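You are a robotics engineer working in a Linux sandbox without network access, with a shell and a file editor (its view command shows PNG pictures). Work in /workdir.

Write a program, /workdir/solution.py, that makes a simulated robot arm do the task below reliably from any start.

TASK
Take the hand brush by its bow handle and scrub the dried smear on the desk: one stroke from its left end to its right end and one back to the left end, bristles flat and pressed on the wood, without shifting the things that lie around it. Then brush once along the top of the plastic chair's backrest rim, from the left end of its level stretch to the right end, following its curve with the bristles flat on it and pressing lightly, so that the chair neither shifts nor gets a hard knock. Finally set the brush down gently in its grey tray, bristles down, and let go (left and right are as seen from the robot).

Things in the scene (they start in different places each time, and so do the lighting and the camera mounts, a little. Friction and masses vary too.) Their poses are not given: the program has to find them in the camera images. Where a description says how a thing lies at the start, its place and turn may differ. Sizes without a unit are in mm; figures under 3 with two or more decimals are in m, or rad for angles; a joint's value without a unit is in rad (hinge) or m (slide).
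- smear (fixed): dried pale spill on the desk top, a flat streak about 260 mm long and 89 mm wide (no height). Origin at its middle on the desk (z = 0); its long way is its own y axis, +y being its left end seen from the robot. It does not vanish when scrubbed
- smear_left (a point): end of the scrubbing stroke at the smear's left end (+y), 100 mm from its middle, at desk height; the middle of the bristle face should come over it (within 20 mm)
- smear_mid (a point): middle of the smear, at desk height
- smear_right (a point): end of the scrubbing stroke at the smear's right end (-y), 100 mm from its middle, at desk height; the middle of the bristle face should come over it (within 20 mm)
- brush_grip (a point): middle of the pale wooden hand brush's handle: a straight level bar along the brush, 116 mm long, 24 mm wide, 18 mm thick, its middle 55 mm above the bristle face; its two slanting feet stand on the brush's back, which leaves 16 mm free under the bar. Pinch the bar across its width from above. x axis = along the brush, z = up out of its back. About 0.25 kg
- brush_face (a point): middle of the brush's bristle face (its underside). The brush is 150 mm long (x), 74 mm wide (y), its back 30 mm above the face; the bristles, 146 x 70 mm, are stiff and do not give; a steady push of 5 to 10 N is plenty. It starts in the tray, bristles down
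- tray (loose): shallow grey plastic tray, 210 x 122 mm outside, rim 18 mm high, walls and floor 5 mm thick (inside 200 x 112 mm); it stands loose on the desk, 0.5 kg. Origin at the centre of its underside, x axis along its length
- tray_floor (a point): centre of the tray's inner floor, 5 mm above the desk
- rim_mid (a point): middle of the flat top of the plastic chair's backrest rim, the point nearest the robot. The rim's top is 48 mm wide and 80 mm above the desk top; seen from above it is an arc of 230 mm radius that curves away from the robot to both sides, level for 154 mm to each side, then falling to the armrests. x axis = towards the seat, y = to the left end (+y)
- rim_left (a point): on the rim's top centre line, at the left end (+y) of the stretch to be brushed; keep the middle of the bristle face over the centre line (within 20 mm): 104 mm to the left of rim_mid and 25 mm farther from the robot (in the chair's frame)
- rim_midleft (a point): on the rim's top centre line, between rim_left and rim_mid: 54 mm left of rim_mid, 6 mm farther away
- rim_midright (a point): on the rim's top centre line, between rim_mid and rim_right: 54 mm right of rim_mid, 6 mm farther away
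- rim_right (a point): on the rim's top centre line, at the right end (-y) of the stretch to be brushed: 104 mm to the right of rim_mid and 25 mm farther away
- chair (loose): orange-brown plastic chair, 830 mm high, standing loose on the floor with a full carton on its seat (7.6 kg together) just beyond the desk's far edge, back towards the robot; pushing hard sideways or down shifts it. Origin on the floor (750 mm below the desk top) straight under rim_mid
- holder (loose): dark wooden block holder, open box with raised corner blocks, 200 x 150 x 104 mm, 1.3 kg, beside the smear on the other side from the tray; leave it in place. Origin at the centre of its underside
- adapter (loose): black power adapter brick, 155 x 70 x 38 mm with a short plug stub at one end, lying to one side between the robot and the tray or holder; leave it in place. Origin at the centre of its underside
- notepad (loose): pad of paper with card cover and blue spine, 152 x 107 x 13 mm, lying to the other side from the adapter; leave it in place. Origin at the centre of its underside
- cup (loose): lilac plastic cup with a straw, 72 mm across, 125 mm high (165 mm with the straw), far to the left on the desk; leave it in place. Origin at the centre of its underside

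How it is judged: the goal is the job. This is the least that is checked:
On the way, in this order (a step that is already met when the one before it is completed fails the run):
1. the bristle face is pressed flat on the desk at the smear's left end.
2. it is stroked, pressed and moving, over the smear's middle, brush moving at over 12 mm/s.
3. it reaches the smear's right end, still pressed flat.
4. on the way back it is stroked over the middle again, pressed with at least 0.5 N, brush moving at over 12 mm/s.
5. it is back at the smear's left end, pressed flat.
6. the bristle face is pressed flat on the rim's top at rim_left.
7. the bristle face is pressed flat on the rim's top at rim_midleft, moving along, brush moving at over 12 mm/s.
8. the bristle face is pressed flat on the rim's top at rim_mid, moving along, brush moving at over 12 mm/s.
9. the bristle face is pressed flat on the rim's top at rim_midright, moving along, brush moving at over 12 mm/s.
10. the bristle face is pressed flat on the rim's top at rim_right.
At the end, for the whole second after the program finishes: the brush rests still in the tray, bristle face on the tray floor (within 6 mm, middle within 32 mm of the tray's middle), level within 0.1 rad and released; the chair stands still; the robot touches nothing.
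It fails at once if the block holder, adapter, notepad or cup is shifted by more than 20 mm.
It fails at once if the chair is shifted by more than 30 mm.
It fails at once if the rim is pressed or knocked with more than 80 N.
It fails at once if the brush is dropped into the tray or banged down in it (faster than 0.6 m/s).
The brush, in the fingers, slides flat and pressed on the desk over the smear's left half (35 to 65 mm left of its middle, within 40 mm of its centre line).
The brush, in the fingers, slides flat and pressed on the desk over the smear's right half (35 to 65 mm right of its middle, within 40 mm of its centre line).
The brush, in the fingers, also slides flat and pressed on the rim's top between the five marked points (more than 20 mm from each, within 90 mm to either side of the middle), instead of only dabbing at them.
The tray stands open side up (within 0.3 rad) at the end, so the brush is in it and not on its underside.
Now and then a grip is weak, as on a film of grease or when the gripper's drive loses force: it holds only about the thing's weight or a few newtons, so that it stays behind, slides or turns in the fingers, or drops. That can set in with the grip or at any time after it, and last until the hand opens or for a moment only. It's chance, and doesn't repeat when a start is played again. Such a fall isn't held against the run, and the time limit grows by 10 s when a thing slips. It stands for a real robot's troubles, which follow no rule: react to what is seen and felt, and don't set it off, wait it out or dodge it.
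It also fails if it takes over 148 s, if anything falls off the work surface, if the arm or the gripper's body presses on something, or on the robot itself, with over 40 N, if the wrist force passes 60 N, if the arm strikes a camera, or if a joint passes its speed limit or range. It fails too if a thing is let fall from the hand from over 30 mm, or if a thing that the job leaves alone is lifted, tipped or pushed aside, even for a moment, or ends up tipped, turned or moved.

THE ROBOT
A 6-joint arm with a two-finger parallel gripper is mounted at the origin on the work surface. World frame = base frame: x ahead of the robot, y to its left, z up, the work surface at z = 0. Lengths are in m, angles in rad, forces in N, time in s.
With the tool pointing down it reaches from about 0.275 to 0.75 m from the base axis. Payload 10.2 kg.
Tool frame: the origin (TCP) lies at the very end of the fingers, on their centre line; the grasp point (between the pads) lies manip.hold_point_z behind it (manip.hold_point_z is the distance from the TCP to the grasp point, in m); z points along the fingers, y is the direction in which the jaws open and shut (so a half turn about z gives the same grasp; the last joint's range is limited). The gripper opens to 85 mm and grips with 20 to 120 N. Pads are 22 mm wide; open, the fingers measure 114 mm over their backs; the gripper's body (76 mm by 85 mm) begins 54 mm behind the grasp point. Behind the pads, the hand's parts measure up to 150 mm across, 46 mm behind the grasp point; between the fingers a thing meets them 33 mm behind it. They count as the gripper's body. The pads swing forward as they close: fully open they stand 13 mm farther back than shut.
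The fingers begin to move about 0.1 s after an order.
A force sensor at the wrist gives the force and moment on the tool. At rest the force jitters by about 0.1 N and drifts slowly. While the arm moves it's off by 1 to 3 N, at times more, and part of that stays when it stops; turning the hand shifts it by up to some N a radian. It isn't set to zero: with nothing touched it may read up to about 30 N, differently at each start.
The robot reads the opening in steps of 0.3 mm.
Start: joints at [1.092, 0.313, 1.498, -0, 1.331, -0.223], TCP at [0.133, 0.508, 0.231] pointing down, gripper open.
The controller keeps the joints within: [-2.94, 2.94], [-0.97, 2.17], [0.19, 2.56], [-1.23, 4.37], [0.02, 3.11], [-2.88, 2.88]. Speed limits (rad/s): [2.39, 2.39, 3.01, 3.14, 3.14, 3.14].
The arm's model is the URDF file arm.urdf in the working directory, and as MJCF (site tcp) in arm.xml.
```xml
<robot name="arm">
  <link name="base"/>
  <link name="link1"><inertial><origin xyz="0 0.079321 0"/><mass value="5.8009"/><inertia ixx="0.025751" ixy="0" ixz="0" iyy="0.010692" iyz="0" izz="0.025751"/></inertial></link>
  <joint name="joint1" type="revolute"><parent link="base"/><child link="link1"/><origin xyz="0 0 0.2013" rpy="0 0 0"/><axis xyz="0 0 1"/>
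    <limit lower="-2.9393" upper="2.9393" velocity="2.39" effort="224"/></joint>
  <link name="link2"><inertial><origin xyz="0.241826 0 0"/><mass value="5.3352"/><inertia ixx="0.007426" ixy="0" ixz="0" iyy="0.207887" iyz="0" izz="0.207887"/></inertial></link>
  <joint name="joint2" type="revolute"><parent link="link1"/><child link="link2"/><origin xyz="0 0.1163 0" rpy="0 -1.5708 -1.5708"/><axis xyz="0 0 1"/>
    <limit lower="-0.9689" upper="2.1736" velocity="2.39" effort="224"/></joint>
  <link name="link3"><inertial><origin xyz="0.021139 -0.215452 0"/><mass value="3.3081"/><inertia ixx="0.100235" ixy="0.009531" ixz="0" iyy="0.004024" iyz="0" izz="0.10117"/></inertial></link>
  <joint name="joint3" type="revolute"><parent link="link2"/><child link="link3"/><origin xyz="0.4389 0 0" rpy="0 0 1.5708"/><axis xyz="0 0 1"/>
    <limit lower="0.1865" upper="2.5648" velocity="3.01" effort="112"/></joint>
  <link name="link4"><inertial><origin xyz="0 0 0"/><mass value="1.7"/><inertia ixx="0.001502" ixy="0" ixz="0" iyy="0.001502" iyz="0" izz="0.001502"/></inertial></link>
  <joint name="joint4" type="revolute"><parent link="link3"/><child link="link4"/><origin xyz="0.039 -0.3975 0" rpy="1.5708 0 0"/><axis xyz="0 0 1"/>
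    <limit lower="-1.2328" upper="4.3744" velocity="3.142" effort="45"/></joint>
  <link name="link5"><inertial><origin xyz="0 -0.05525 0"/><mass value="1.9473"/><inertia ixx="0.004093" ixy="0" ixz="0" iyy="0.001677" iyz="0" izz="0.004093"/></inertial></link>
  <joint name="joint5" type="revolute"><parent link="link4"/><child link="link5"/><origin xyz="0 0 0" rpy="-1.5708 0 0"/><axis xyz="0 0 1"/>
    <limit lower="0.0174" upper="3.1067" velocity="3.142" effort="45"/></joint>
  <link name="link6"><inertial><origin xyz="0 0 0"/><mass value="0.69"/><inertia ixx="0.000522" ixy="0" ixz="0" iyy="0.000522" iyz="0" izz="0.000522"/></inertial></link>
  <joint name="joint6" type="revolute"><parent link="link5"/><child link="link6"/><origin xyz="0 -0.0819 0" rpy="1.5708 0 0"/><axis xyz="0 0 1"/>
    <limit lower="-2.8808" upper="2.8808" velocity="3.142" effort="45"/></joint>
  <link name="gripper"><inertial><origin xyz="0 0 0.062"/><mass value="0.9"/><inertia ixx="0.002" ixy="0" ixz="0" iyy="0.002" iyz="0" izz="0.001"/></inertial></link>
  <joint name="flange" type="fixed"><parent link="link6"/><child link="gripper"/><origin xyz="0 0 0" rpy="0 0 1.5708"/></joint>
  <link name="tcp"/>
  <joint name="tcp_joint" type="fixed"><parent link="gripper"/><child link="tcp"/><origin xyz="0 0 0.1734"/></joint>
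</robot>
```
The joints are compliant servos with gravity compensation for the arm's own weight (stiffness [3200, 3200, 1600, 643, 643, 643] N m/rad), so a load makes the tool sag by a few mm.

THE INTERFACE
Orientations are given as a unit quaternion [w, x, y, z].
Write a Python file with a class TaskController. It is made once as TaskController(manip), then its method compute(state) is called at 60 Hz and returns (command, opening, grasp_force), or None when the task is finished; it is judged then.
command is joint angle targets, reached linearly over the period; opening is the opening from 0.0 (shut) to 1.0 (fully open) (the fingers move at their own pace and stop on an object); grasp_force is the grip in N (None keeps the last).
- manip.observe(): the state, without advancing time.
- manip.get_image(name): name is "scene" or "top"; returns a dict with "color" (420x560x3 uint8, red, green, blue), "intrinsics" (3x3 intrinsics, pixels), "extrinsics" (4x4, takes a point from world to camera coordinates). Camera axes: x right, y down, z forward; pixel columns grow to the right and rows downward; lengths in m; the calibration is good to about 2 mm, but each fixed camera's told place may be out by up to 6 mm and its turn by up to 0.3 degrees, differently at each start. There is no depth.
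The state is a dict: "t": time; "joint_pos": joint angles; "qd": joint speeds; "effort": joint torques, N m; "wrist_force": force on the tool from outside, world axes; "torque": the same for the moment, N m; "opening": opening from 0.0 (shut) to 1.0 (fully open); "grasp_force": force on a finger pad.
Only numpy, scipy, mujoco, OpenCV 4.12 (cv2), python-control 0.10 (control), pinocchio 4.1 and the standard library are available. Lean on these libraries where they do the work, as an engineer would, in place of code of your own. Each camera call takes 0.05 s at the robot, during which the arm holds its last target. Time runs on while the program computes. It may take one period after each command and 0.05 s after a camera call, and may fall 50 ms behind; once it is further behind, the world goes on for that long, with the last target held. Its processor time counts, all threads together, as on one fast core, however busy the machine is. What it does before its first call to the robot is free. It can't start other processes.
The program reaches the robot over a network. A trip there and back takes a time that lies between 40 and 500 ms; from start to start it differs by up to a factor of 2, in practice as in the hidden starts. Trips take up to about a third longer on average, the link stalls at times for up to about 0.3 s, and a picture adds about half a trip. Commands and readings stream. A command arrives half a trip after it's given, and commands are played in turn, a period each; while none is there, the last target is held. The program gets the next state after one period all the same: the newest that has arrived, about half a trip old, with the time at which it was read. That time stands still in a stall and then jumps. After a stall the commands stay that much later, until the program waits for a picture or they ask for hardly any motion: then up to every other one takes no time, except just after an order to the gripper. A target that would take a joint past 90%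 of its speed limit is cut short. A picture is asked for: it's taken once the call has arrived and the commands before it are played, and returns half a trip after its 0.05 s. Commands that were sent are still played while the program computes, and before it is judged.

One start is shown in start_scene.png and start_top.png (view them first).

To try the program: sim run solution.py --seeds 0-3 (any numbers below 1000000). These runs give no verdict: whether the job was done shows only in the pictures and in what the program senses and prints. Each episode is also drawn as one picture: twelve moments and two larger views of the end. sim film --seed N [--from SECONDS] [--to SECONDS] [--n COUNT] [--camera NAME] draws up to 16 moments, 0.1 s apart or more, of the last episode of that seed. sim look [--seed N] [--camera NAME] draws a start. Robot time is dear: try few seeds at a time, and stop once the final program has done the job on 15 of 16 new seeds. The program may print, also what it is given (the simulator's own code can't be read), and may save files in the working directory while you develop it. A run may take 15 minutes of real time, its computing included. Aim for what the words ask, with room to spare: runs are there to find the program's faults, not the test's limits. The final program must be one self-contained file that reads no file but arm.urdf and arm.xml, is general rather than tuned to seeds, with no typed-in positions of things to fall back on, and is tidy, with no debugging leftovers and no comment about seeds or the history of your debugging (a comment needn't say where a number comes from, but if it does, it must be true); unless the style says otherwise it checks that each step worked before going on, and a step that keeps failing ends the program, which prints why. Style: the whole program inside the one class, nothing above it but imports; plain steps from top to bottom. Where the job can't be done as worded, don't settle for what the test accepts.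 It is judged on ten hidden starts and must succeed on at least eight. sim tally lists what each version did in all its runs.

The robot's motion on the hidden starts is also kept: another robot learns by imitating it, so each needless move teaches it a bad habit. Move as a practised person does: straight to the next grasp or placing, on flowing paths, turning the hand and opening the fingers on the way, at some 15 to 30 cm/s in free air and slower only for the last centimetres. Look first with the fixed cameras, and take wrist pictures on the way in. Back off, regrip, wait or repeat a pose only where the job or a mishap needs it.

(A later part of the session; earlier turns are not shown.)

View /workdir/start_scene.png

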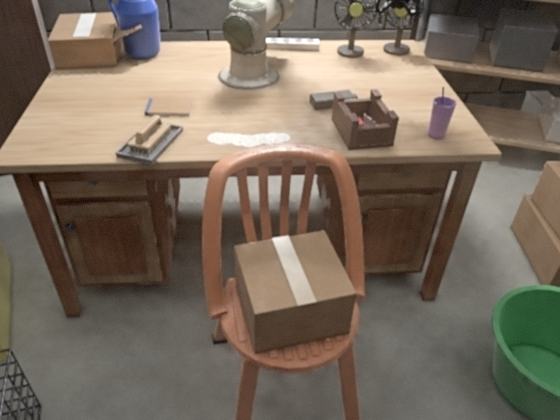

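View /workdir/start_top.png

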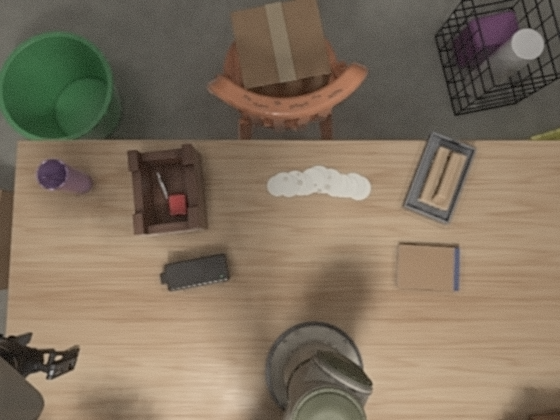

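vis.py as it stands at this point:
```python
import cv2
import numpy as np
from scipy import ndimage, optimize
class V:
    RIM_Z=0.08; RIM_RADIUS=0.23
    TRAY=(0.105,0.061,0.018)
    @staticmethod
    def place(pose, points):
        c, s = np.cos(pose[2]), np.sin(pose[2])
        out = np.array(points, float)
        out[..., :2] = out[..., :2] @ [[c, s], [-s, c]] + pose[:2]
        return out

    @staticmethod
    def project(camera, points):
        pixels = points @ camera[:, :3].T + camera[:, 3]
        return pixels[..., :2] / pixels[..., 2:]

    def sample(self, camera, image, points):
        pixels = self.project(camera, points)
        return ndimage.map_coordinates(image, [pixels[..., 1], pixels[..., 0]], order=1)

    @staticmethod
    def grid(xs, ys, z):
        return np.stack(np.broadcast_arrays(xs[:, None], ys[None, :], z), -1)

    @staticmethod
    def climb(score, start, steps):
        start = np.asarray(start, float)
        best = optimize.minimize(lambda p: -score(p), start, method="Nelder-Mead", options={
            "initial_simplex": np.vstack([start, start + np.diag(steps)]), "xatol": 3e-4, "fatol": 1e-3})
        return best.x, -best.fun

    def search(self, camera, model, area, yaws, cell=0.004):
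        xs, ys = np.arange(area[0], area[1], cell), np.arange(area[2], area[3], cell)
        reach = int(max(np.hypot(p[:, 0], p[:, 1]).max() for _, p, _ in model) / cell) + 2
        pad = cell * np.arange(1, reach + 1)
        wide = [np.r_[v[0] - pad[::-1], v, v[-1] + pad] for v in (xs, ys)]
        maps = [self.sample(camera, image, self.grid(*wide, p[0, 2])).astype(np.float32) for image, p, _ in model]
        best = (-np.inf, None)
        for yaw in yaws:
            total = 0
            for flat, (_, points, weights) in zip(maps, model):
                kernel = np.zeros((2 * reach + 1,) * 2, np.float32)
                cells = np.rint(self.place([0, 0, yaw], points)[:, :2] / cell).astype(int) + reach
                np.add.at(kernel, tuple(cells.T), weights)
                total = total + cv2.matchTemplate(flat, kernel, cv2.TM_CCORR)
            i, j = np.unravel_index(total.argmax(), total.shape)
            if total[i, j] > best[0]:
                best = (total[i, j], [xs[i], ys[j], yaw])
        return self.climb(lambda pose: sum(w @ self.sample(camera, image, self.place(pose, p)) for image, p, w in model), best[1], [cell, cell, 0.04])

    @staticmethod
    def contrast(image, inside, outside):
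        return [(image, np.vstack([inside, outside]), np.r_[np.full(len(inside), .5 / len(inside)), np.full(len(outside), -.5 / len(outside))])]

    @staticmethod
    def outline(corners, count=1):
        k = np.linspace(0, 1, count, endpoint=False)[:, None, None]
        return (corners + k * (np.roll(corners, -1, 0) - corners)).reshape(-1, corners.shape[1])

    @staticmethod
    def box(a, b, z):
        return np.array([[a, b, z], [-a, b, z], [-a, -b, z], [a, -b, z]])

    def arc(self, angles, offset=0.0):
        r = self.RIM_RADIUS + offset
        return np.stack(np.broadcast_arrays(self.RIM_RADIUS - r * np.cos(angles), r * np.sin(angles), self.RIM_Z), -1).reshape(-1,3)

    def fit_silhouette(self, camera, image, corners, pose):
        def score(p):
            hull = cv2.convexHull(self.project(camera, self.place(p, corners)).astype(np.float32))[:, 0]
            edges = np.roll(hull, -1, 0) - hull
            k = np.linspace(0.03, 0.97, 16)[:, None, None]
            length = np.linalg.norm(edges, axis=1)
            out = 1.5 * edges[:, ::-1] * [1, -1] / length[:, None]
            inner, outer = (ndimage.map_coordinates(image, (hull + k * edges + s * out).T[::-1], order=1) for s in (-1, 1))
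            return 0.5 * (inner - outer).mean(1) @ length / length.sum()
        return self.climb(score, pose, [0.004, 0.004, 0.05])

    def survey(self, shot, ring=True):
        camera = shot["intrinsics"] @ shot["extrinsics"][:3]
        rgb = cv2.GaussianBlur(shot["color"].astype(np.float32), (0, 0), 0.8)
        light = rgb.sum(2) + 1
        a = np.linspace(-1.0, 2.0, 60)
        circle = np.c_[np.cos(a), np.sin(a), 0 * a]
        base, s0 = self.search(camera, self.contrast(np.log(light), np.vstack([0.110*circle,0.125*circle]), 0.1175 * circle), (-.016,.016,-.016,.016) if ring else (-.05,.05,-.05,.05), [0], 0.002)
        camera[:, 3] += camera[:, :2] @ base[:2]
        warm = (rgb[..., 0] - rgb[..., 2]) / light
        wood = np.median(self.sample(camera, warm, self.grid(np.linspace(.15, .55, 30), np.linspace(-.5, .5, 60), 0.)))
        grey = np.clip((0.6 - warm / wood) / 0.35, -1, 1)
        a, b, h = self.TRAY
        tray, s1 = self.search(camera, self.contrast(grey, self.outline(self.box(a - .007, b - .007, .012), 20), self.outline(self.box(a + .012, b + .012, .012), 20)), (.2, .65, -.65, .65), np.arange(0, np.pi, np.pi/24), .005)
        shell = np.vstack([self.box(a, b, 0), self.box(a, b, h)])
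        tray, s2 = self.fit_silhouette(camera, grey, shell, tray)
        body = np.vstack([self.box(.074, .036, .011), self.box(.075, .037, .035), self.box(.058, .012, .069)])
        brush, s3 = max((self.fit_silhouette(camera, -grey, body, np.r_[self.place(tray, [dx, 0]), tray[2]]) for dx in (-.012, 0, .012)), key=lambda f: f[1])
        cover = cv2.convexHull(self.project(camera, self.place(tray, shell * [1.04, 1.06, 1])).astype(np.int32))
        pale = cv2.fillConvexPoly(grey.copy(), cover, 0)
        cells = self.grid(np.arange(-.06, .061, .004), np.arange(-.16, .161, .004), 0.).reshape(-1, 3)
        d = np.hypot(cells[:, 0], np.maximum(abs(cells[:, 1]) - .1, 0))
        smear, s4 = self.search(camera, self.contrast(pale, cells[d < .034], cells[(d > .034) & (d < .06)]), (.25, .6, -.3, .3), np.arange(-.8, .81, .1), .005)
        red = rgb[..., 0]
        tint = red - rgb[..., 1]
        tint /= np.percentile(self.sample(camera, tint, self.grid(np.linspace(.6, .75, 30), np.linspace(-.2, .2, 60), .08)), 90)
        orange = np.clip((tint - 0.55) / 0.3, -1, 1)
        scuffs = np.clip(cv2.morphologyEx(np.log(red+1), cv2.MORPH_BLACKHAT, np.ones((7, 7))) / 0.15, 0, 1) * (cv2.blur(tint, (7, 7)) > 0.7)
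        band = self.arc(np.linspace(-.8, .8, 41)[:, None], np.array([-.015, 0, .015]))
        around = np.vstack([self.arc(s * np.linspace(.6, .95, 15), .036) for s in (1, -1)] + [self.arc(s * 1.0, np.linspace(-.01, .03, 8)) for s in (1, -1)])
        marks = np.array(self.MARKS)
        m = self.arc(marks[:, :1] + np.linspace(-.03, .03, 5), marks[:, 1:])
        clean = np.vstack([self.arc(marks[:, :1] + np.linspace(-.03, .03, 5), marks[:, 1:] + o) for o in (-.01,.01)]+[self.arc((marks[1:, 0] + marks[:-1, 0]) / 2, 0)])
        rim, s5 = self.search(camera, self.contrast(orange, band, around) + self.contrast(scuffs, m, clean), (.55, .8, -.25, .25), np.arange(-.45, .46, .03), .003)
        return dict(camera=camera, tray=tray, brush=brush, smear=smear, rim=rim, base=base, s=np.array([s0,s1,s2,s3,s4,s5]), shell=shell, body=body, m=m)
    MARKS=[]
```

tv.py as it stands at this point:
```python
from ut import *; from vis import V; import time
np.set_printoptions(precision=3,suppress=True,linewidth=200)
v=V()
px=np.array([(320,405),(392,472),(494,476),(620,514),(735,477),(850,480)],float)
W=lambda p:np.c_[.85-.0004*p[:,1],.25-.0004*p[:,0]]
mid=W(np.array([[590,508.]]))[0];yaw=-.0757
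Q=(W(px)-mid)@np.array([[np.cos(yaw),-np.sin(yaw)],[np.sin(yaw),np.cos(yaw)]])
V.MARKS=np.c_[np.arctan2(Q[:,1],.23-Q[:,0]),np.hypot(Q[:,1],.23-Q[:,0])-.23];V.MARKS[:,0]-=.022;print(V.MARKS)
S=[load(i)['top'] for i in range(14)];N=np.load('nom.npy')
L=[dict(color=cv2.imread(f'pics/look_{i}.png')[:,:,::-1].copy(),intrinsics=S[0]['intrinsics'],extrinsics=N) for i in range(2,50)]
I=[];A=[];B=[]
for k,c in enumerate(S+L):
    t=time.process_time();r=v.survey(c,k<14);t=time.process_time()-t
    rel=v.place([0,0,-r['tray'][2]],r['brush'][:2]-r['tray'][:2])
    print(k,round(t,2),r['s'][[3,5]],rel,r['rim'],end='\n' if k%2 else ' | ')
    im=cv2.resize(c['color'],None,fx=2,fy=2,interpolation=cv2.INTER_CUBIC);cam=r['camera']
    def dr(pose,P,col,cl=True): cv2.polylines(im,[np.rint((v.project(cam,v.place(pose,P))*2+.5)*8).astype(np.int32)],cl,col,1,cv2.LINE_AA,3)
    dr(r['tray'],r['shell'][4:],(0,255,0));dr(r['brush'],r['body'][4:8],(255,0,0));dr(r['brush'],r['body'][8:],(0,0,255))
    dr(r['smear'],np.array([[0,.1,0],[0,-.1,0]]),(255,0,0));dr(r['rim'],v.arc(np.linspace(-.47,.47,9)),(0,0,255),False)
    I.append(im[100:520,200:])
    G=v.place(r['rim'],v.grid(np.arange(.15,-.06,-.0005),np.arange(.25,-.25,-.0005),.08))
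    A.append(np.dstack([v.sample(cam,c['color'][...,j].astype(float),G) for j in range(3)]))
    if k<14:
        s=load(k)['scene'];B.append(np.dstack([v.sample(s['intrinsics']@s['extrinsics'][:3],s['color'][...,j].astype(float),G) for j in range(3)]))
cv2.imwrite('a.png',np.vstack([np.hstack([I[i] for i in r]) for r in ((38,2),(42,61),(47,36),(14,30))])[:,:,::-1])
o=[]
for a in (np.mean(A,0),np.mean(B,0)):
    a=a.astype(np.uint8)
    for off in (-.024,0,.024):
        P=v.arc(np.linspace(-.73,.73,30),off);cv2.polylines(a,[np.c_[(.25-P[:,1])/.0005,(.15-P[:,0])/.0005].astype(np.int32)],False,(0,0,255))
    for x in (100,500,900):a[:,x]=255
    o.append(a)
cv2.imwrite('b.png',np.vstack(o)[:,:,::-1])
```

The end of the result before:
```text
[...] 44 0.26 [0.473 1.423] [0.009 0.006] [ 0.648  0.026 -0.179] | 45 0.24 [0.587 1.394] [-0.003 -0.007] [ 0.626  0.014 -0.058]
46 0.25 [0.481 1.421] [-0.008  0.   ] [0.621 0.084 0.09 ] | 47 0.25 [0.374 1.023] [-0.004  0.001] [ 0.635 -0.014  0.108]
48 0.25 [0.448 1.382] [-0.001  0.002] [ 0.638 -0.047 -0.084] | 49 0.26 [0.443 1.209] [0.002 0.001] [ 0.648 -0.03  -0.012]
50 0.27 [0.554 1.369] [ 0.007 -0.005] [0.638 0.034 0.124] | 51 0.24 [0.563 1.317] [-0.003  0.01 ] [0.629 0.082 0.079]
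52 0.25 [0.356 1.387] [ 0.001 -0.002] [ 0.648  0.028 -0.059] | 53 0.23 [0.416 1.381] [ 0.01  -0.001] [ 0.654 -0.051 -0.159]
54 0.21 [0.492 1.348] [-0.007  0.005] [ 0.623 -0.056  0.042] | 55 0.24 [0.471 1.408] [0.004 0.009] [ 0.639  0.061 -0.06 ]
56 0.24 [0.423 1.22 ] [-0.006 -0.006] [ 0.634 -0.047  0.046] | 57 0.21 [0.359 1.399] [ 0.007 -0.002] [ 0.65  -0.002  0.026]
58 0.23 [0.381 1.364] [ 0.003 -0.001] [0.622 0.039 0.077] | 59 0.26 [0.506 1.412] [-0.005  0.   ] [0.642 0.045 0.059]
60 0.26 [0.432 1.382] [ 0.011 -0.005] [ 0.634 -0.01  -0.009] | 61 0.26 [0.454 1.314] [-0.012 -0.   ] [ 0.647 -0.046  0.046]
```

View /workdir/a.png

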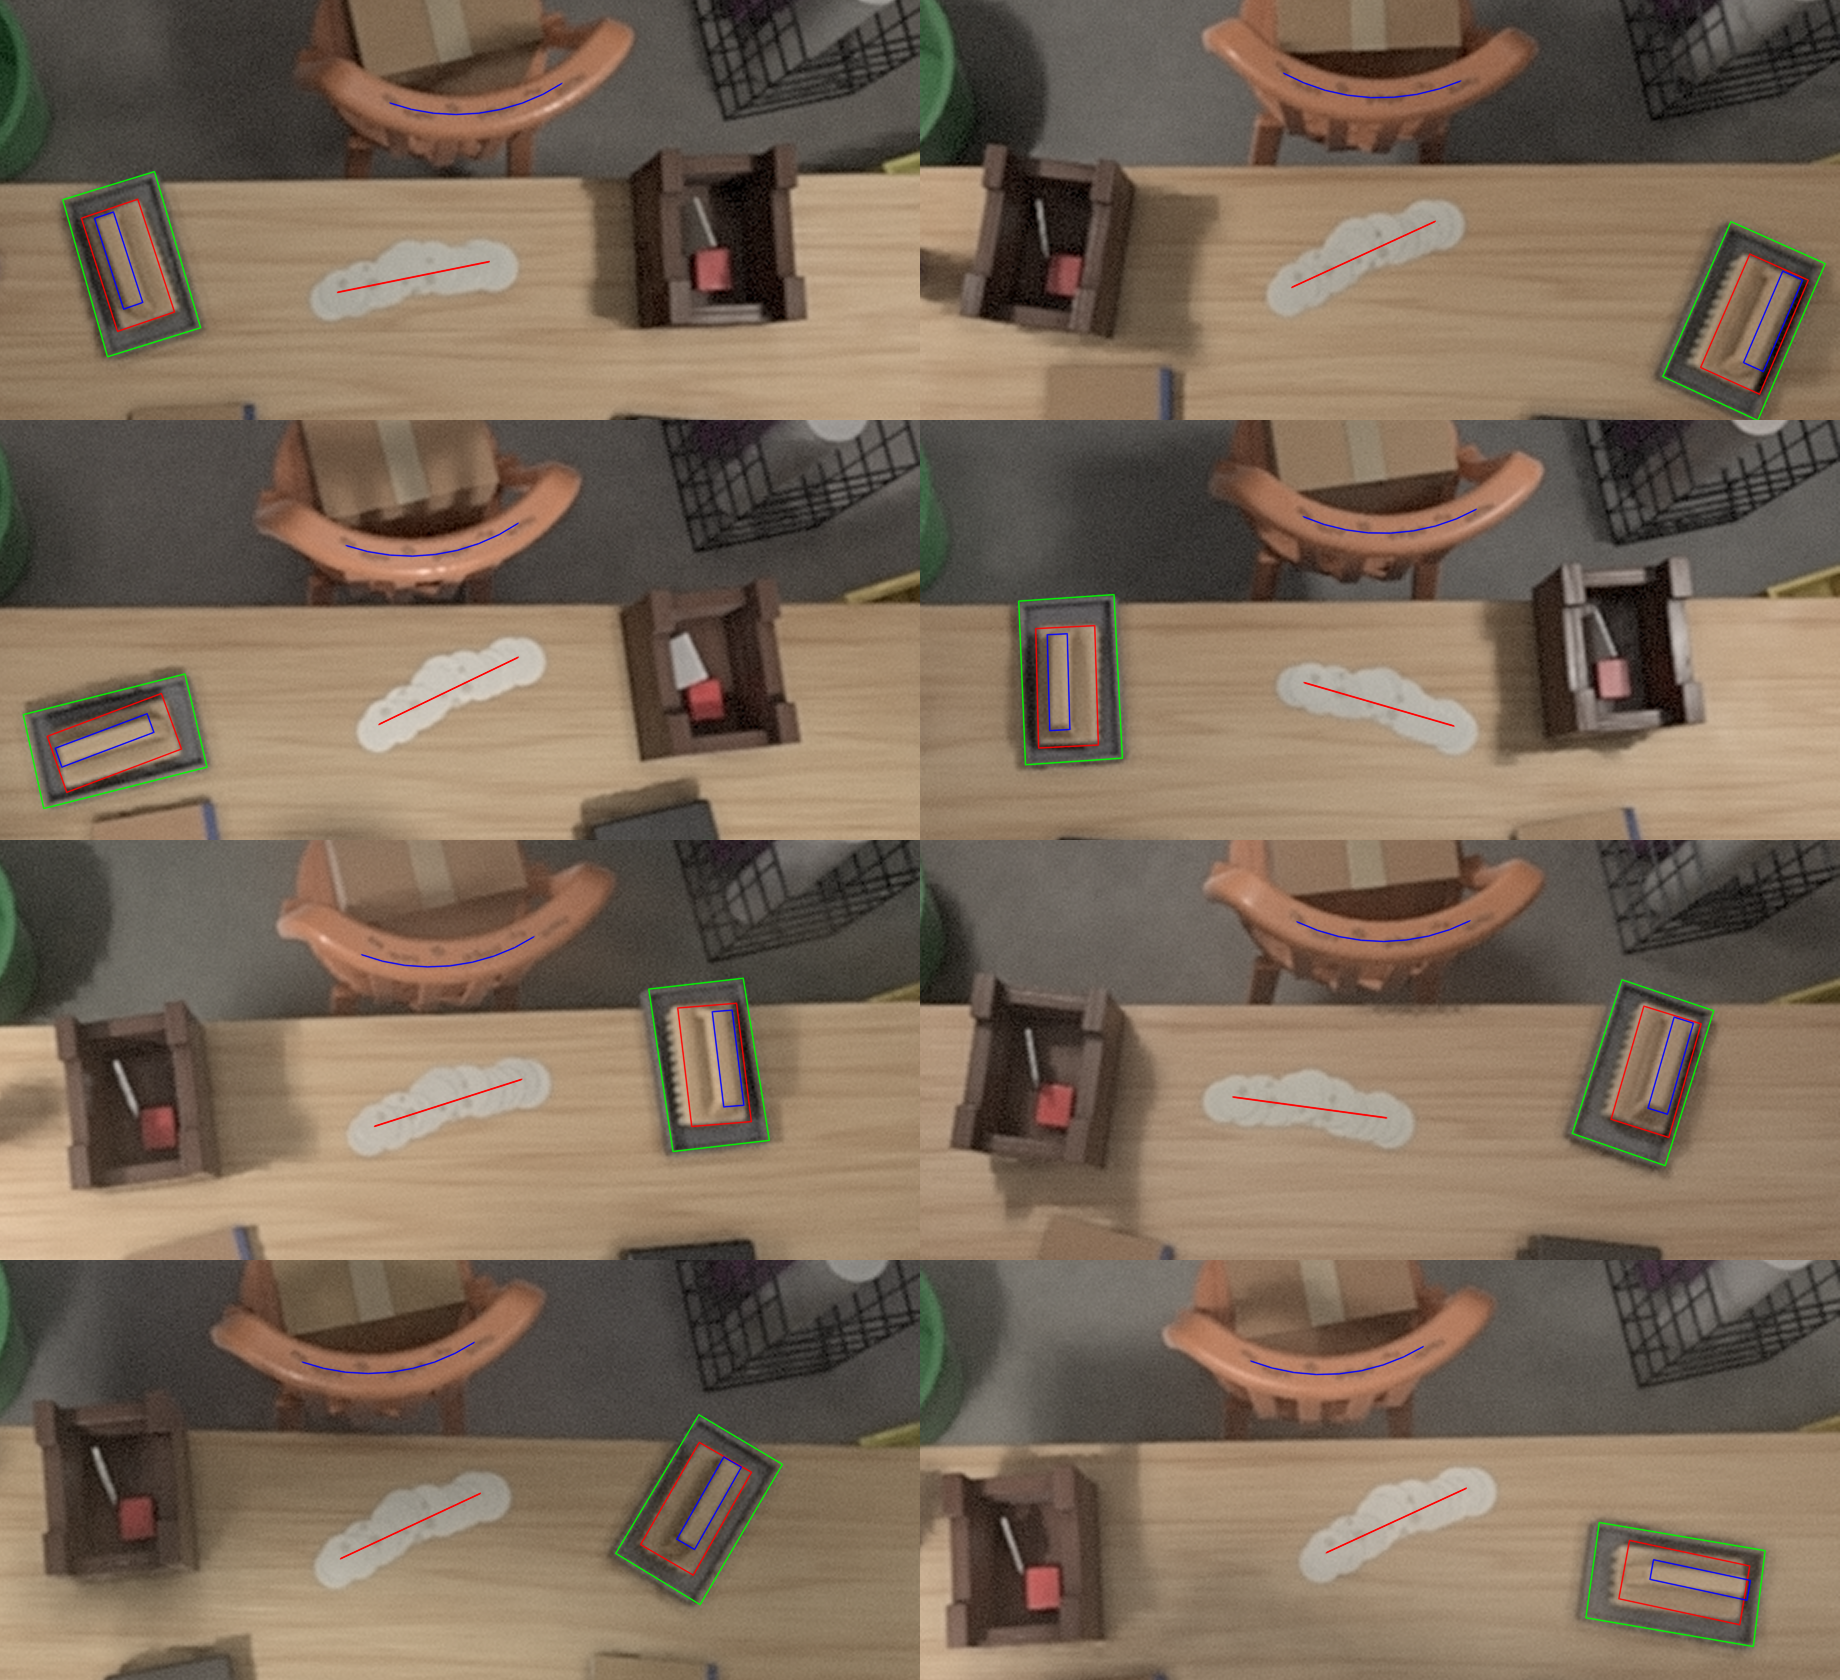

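```bash
cd /workdir; python - <<'E'
s=open('vis.py').read()
s=s.replace("self.contrast(scuffs,","self.contrast(3*scuffs,").replace(".95, 15), .036)",".95, 15), .045)").replace("s * 1.0, np","s * 1.08, np")
s=s.replace("        brush, s3 =","        yellow = rgb[..., 0] - rgb[..., 2]\n        yellow = np.clip(2 * yellow / np.median(self.sample(camera, yellow, self.place(tray, self.grid(np.linspace(-.05,.05,20),np.linspace(-.02,.02,10),.035)))) - 1, -1, 1)\n        brush, s3 =").replace("camera, -grey, body","camera, yellow, body")
open('vis.py','w').write(s)
s=open('tv.py').read()
s=s.replace("-=.022","-=.006").replace("print(k,round(t,2),r['s'][[3,5]],rel,r['rim'],end='\\n' if k%2 else ' | ')","print(k,r['s'][[3,5]],rel,r['rim'],end='\\n' if k%2 else ' | ')").replace("(42,61)","(49,56)")
open('tv.py','w').write(s)
E
python tv.py
```

View /workdir/a.png

```text
[[ 0.506 -0.004]
 [ 0.341  0.006]
 [ 0.17  -0.006]
 [-0.058  0.002]
 [-0.267 -0.009]
 [-0.46   0.005]]
0 [0.443 2.232] [-0.004 -0.005] [ 0.646 -0.032 -0.147] | 1 [0.469 2.235] [ 0.007 -0.003] [ 0.638 -0.041  0.072]
2 [0.362 2.311] [ 0.005 -0.002] [ 0.649 -0.019 -0.051] | 3 [0.435 2.342] [-0.008 -0.002] [ 0.648  0.026 -0.153]
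4 [0.443 2.183] [ 0.002 -0.007] [ 0.65  -0.048  0.056] | 5 [0.435 2.219] [-0.008  0.   ] [0.641 0.02  0.013]
6 [0.362 2.23 ] [-0.001 -0.005] [0.636 0.05  0.04 ] | 7 [0.447 2.243] [-0.002 -0.002] [ 0.647  0.018 -0.081]
8 [0.437 2.107] [-0.002  0.001] [0.648 0.014 0.12 ] | 9 [0.408 2.272] [-0.003 -0.001] [ 0.648 -0.031 -0.069]
10 [0.412 2.232] [-0.003 -0.006] [ 0.648 -0.052 -0.084] | 11 [0.421 2.178] [ 0.003 -0.002] [0.642 0.045 0.135]
12 [0.445 2.252] [-0.007  0.007] [ 0.652 -0.034  0.046] | 13 [0.37  2.287] [-0.009  0.005] [ 0.635  0.042 -0.083]
14 [0.387 2.205] [ 0.007 -0.007] [0.654 0.026 0.121] | 15 [0.446 2.182] [ 0.002 -0.003] [ 0.641  0.008 -0.026]
16 [0.35  2.198] [0.008 0.007] [0.643 0.004 0.114] | 17 [0.431 2.227] [-0.004 -0.001] [ 0.63   0.07  -0.077]
18 [0.485 2.261] [-0.003  0.004] [ 0.646  0.026 -0.011] | 19 [0.423 2.235] [0.004 0.004] [0.632 0.031 0.094]
20 [0.487 2.288] [-0.007  0.   ] [ 0.644 -0.009 -0.16 ] | 21 [0.325 2.217] [0.003 0.004] [ 0.629 -0.067 -0.085]
22 [0.403 2.112] [-0.001 -0.003] [ 0.632  0.041 -0.111] | 23 [0.426 2.177] [0.006 0.006] [0.639 0.007 0.029]
24 [0.414 2.225] [-0.002 -0.   ] [0.65  0.015 0.077] | 25 [0.388 2.087] [0.012 0.001] [0.638 0.034 0.094]
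26 [0.378 2.167] [-0.005  0.004] [ 0.656  0.085 -0.102] | 27 [0.381 2.207] [ 0.005 -0.001] [ 0.647 -0.037  0.109]
28 [0.469 2.259] [-0.007 -0.002] [ 0.629  0.055 -0.01 ] | 29 [0.311 2.161] [-0.001  0.005] [ 0.644  0.063 -0.074]
30 [0.376 2.191] [ 0.003 -0.001] [0.658 0.026 0.091] | 31 [0.384 2.066] [ 0.001 -0.009] [0.64  0.002 0.127]
32 [0.417 2.161] [ 0.005 -0.007] [0.643 0.032 0.128] | 33 [0.44  2.152] [-0.004  0.001] [ 0.638 -0.027  0.023]
34 [0.361 2.15 ] [-0.001  0.002] [ 0.64  -0.048 -0.107] | 35 [0.356 2.178] [-0.006  0.006] [0.641 0.022 0.065]
36 [0.336 2.112] [-0.005  0.004] [ 0.653 -0.056  0.042] | 37 [0.471 2.223] [ 0.007 -0.001] [ 0.634  0.044 -0.08 ]
38 [0.402 2.217] [-0.005 -0.002] [ 0.653 -0.056  0.146] | 39 [0.343 2.216] [ 0.01  -0.002] [ 0.629  0.011 -0.098]
40 [0.402 2.162] [-0.004  0.003] [ 0.648 -0.002 -0.047] | 41 [0.379 2.151] [ 0.012 -0.005] [ 0.642 -0.008 -0.106]
42 [0.428 2.137] [-0.004  0.005] [ 0.624 -0.019  0.158] | 43 [0.472 2.231] [-0.004 -0.004] [ 0.64  -0.059 -0.069]
44 [0.443 2.278] [0.008 0.003] [ 0.647  0.022 -0.165] | 45 [0.432 2.188] [-0.004 -0.006] [ 0.626  0.01  -0.042]
46 [0.465 2.265] [-0.007  0.004] [0.621 0.08  0.105] | 47 [0.393 1.896] [-0.001  0.005] [ 0.648 -0.039  0.152]
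48 [0.401 2.229] [ 0.    -0.003] [ 0.637 -0.051 -0.07 ] | 49 [0.363 2.075] [0.002 0.005] [ 0.648 -0.035 -0.009]
50 [0.421 2.24 ] [ 0.007 -0.004] [0.639 0.027 0.146] | 51 [0.382 1.951] [-0.001  0.011] [0.629 0.078 0.095]
52 [0.302 2.187] [0.002 0.001] [ 0.648  0.025 -0.05 ] | 53 [0.36  2.165] [ 0.01  -0.006] [ 0.653 -0.056 -0.142]
54 [0.34  2.215] [-0.003  0.002] [ 0.623 -0.06   0.054] | 55 [0.425 2.254] [0.006 0.004] [ 0.639  0.057 -0.05 ]
56 [0.39  2.238] [-0.003 -0.   ] [ 0.635 -0.055  0.068] | 57 [0.38  2.204] [0.006 0.006] [ 0.65  -0.004  0.035]
58 [0.376 2.104] [0.004 0.004] [0.623 0.035 0.091] | 59 [0.431 2.265] [-0.005 -0.   ] [0.642 0.042 0.069]
60 [0.336 2.16 ] [ 0.01  -0.006] [ 0.634 -0.014  0.006] | 61 [0.415 2.174] [-0.009  0.   ] [ 0.647 -0.051  0.058]
```

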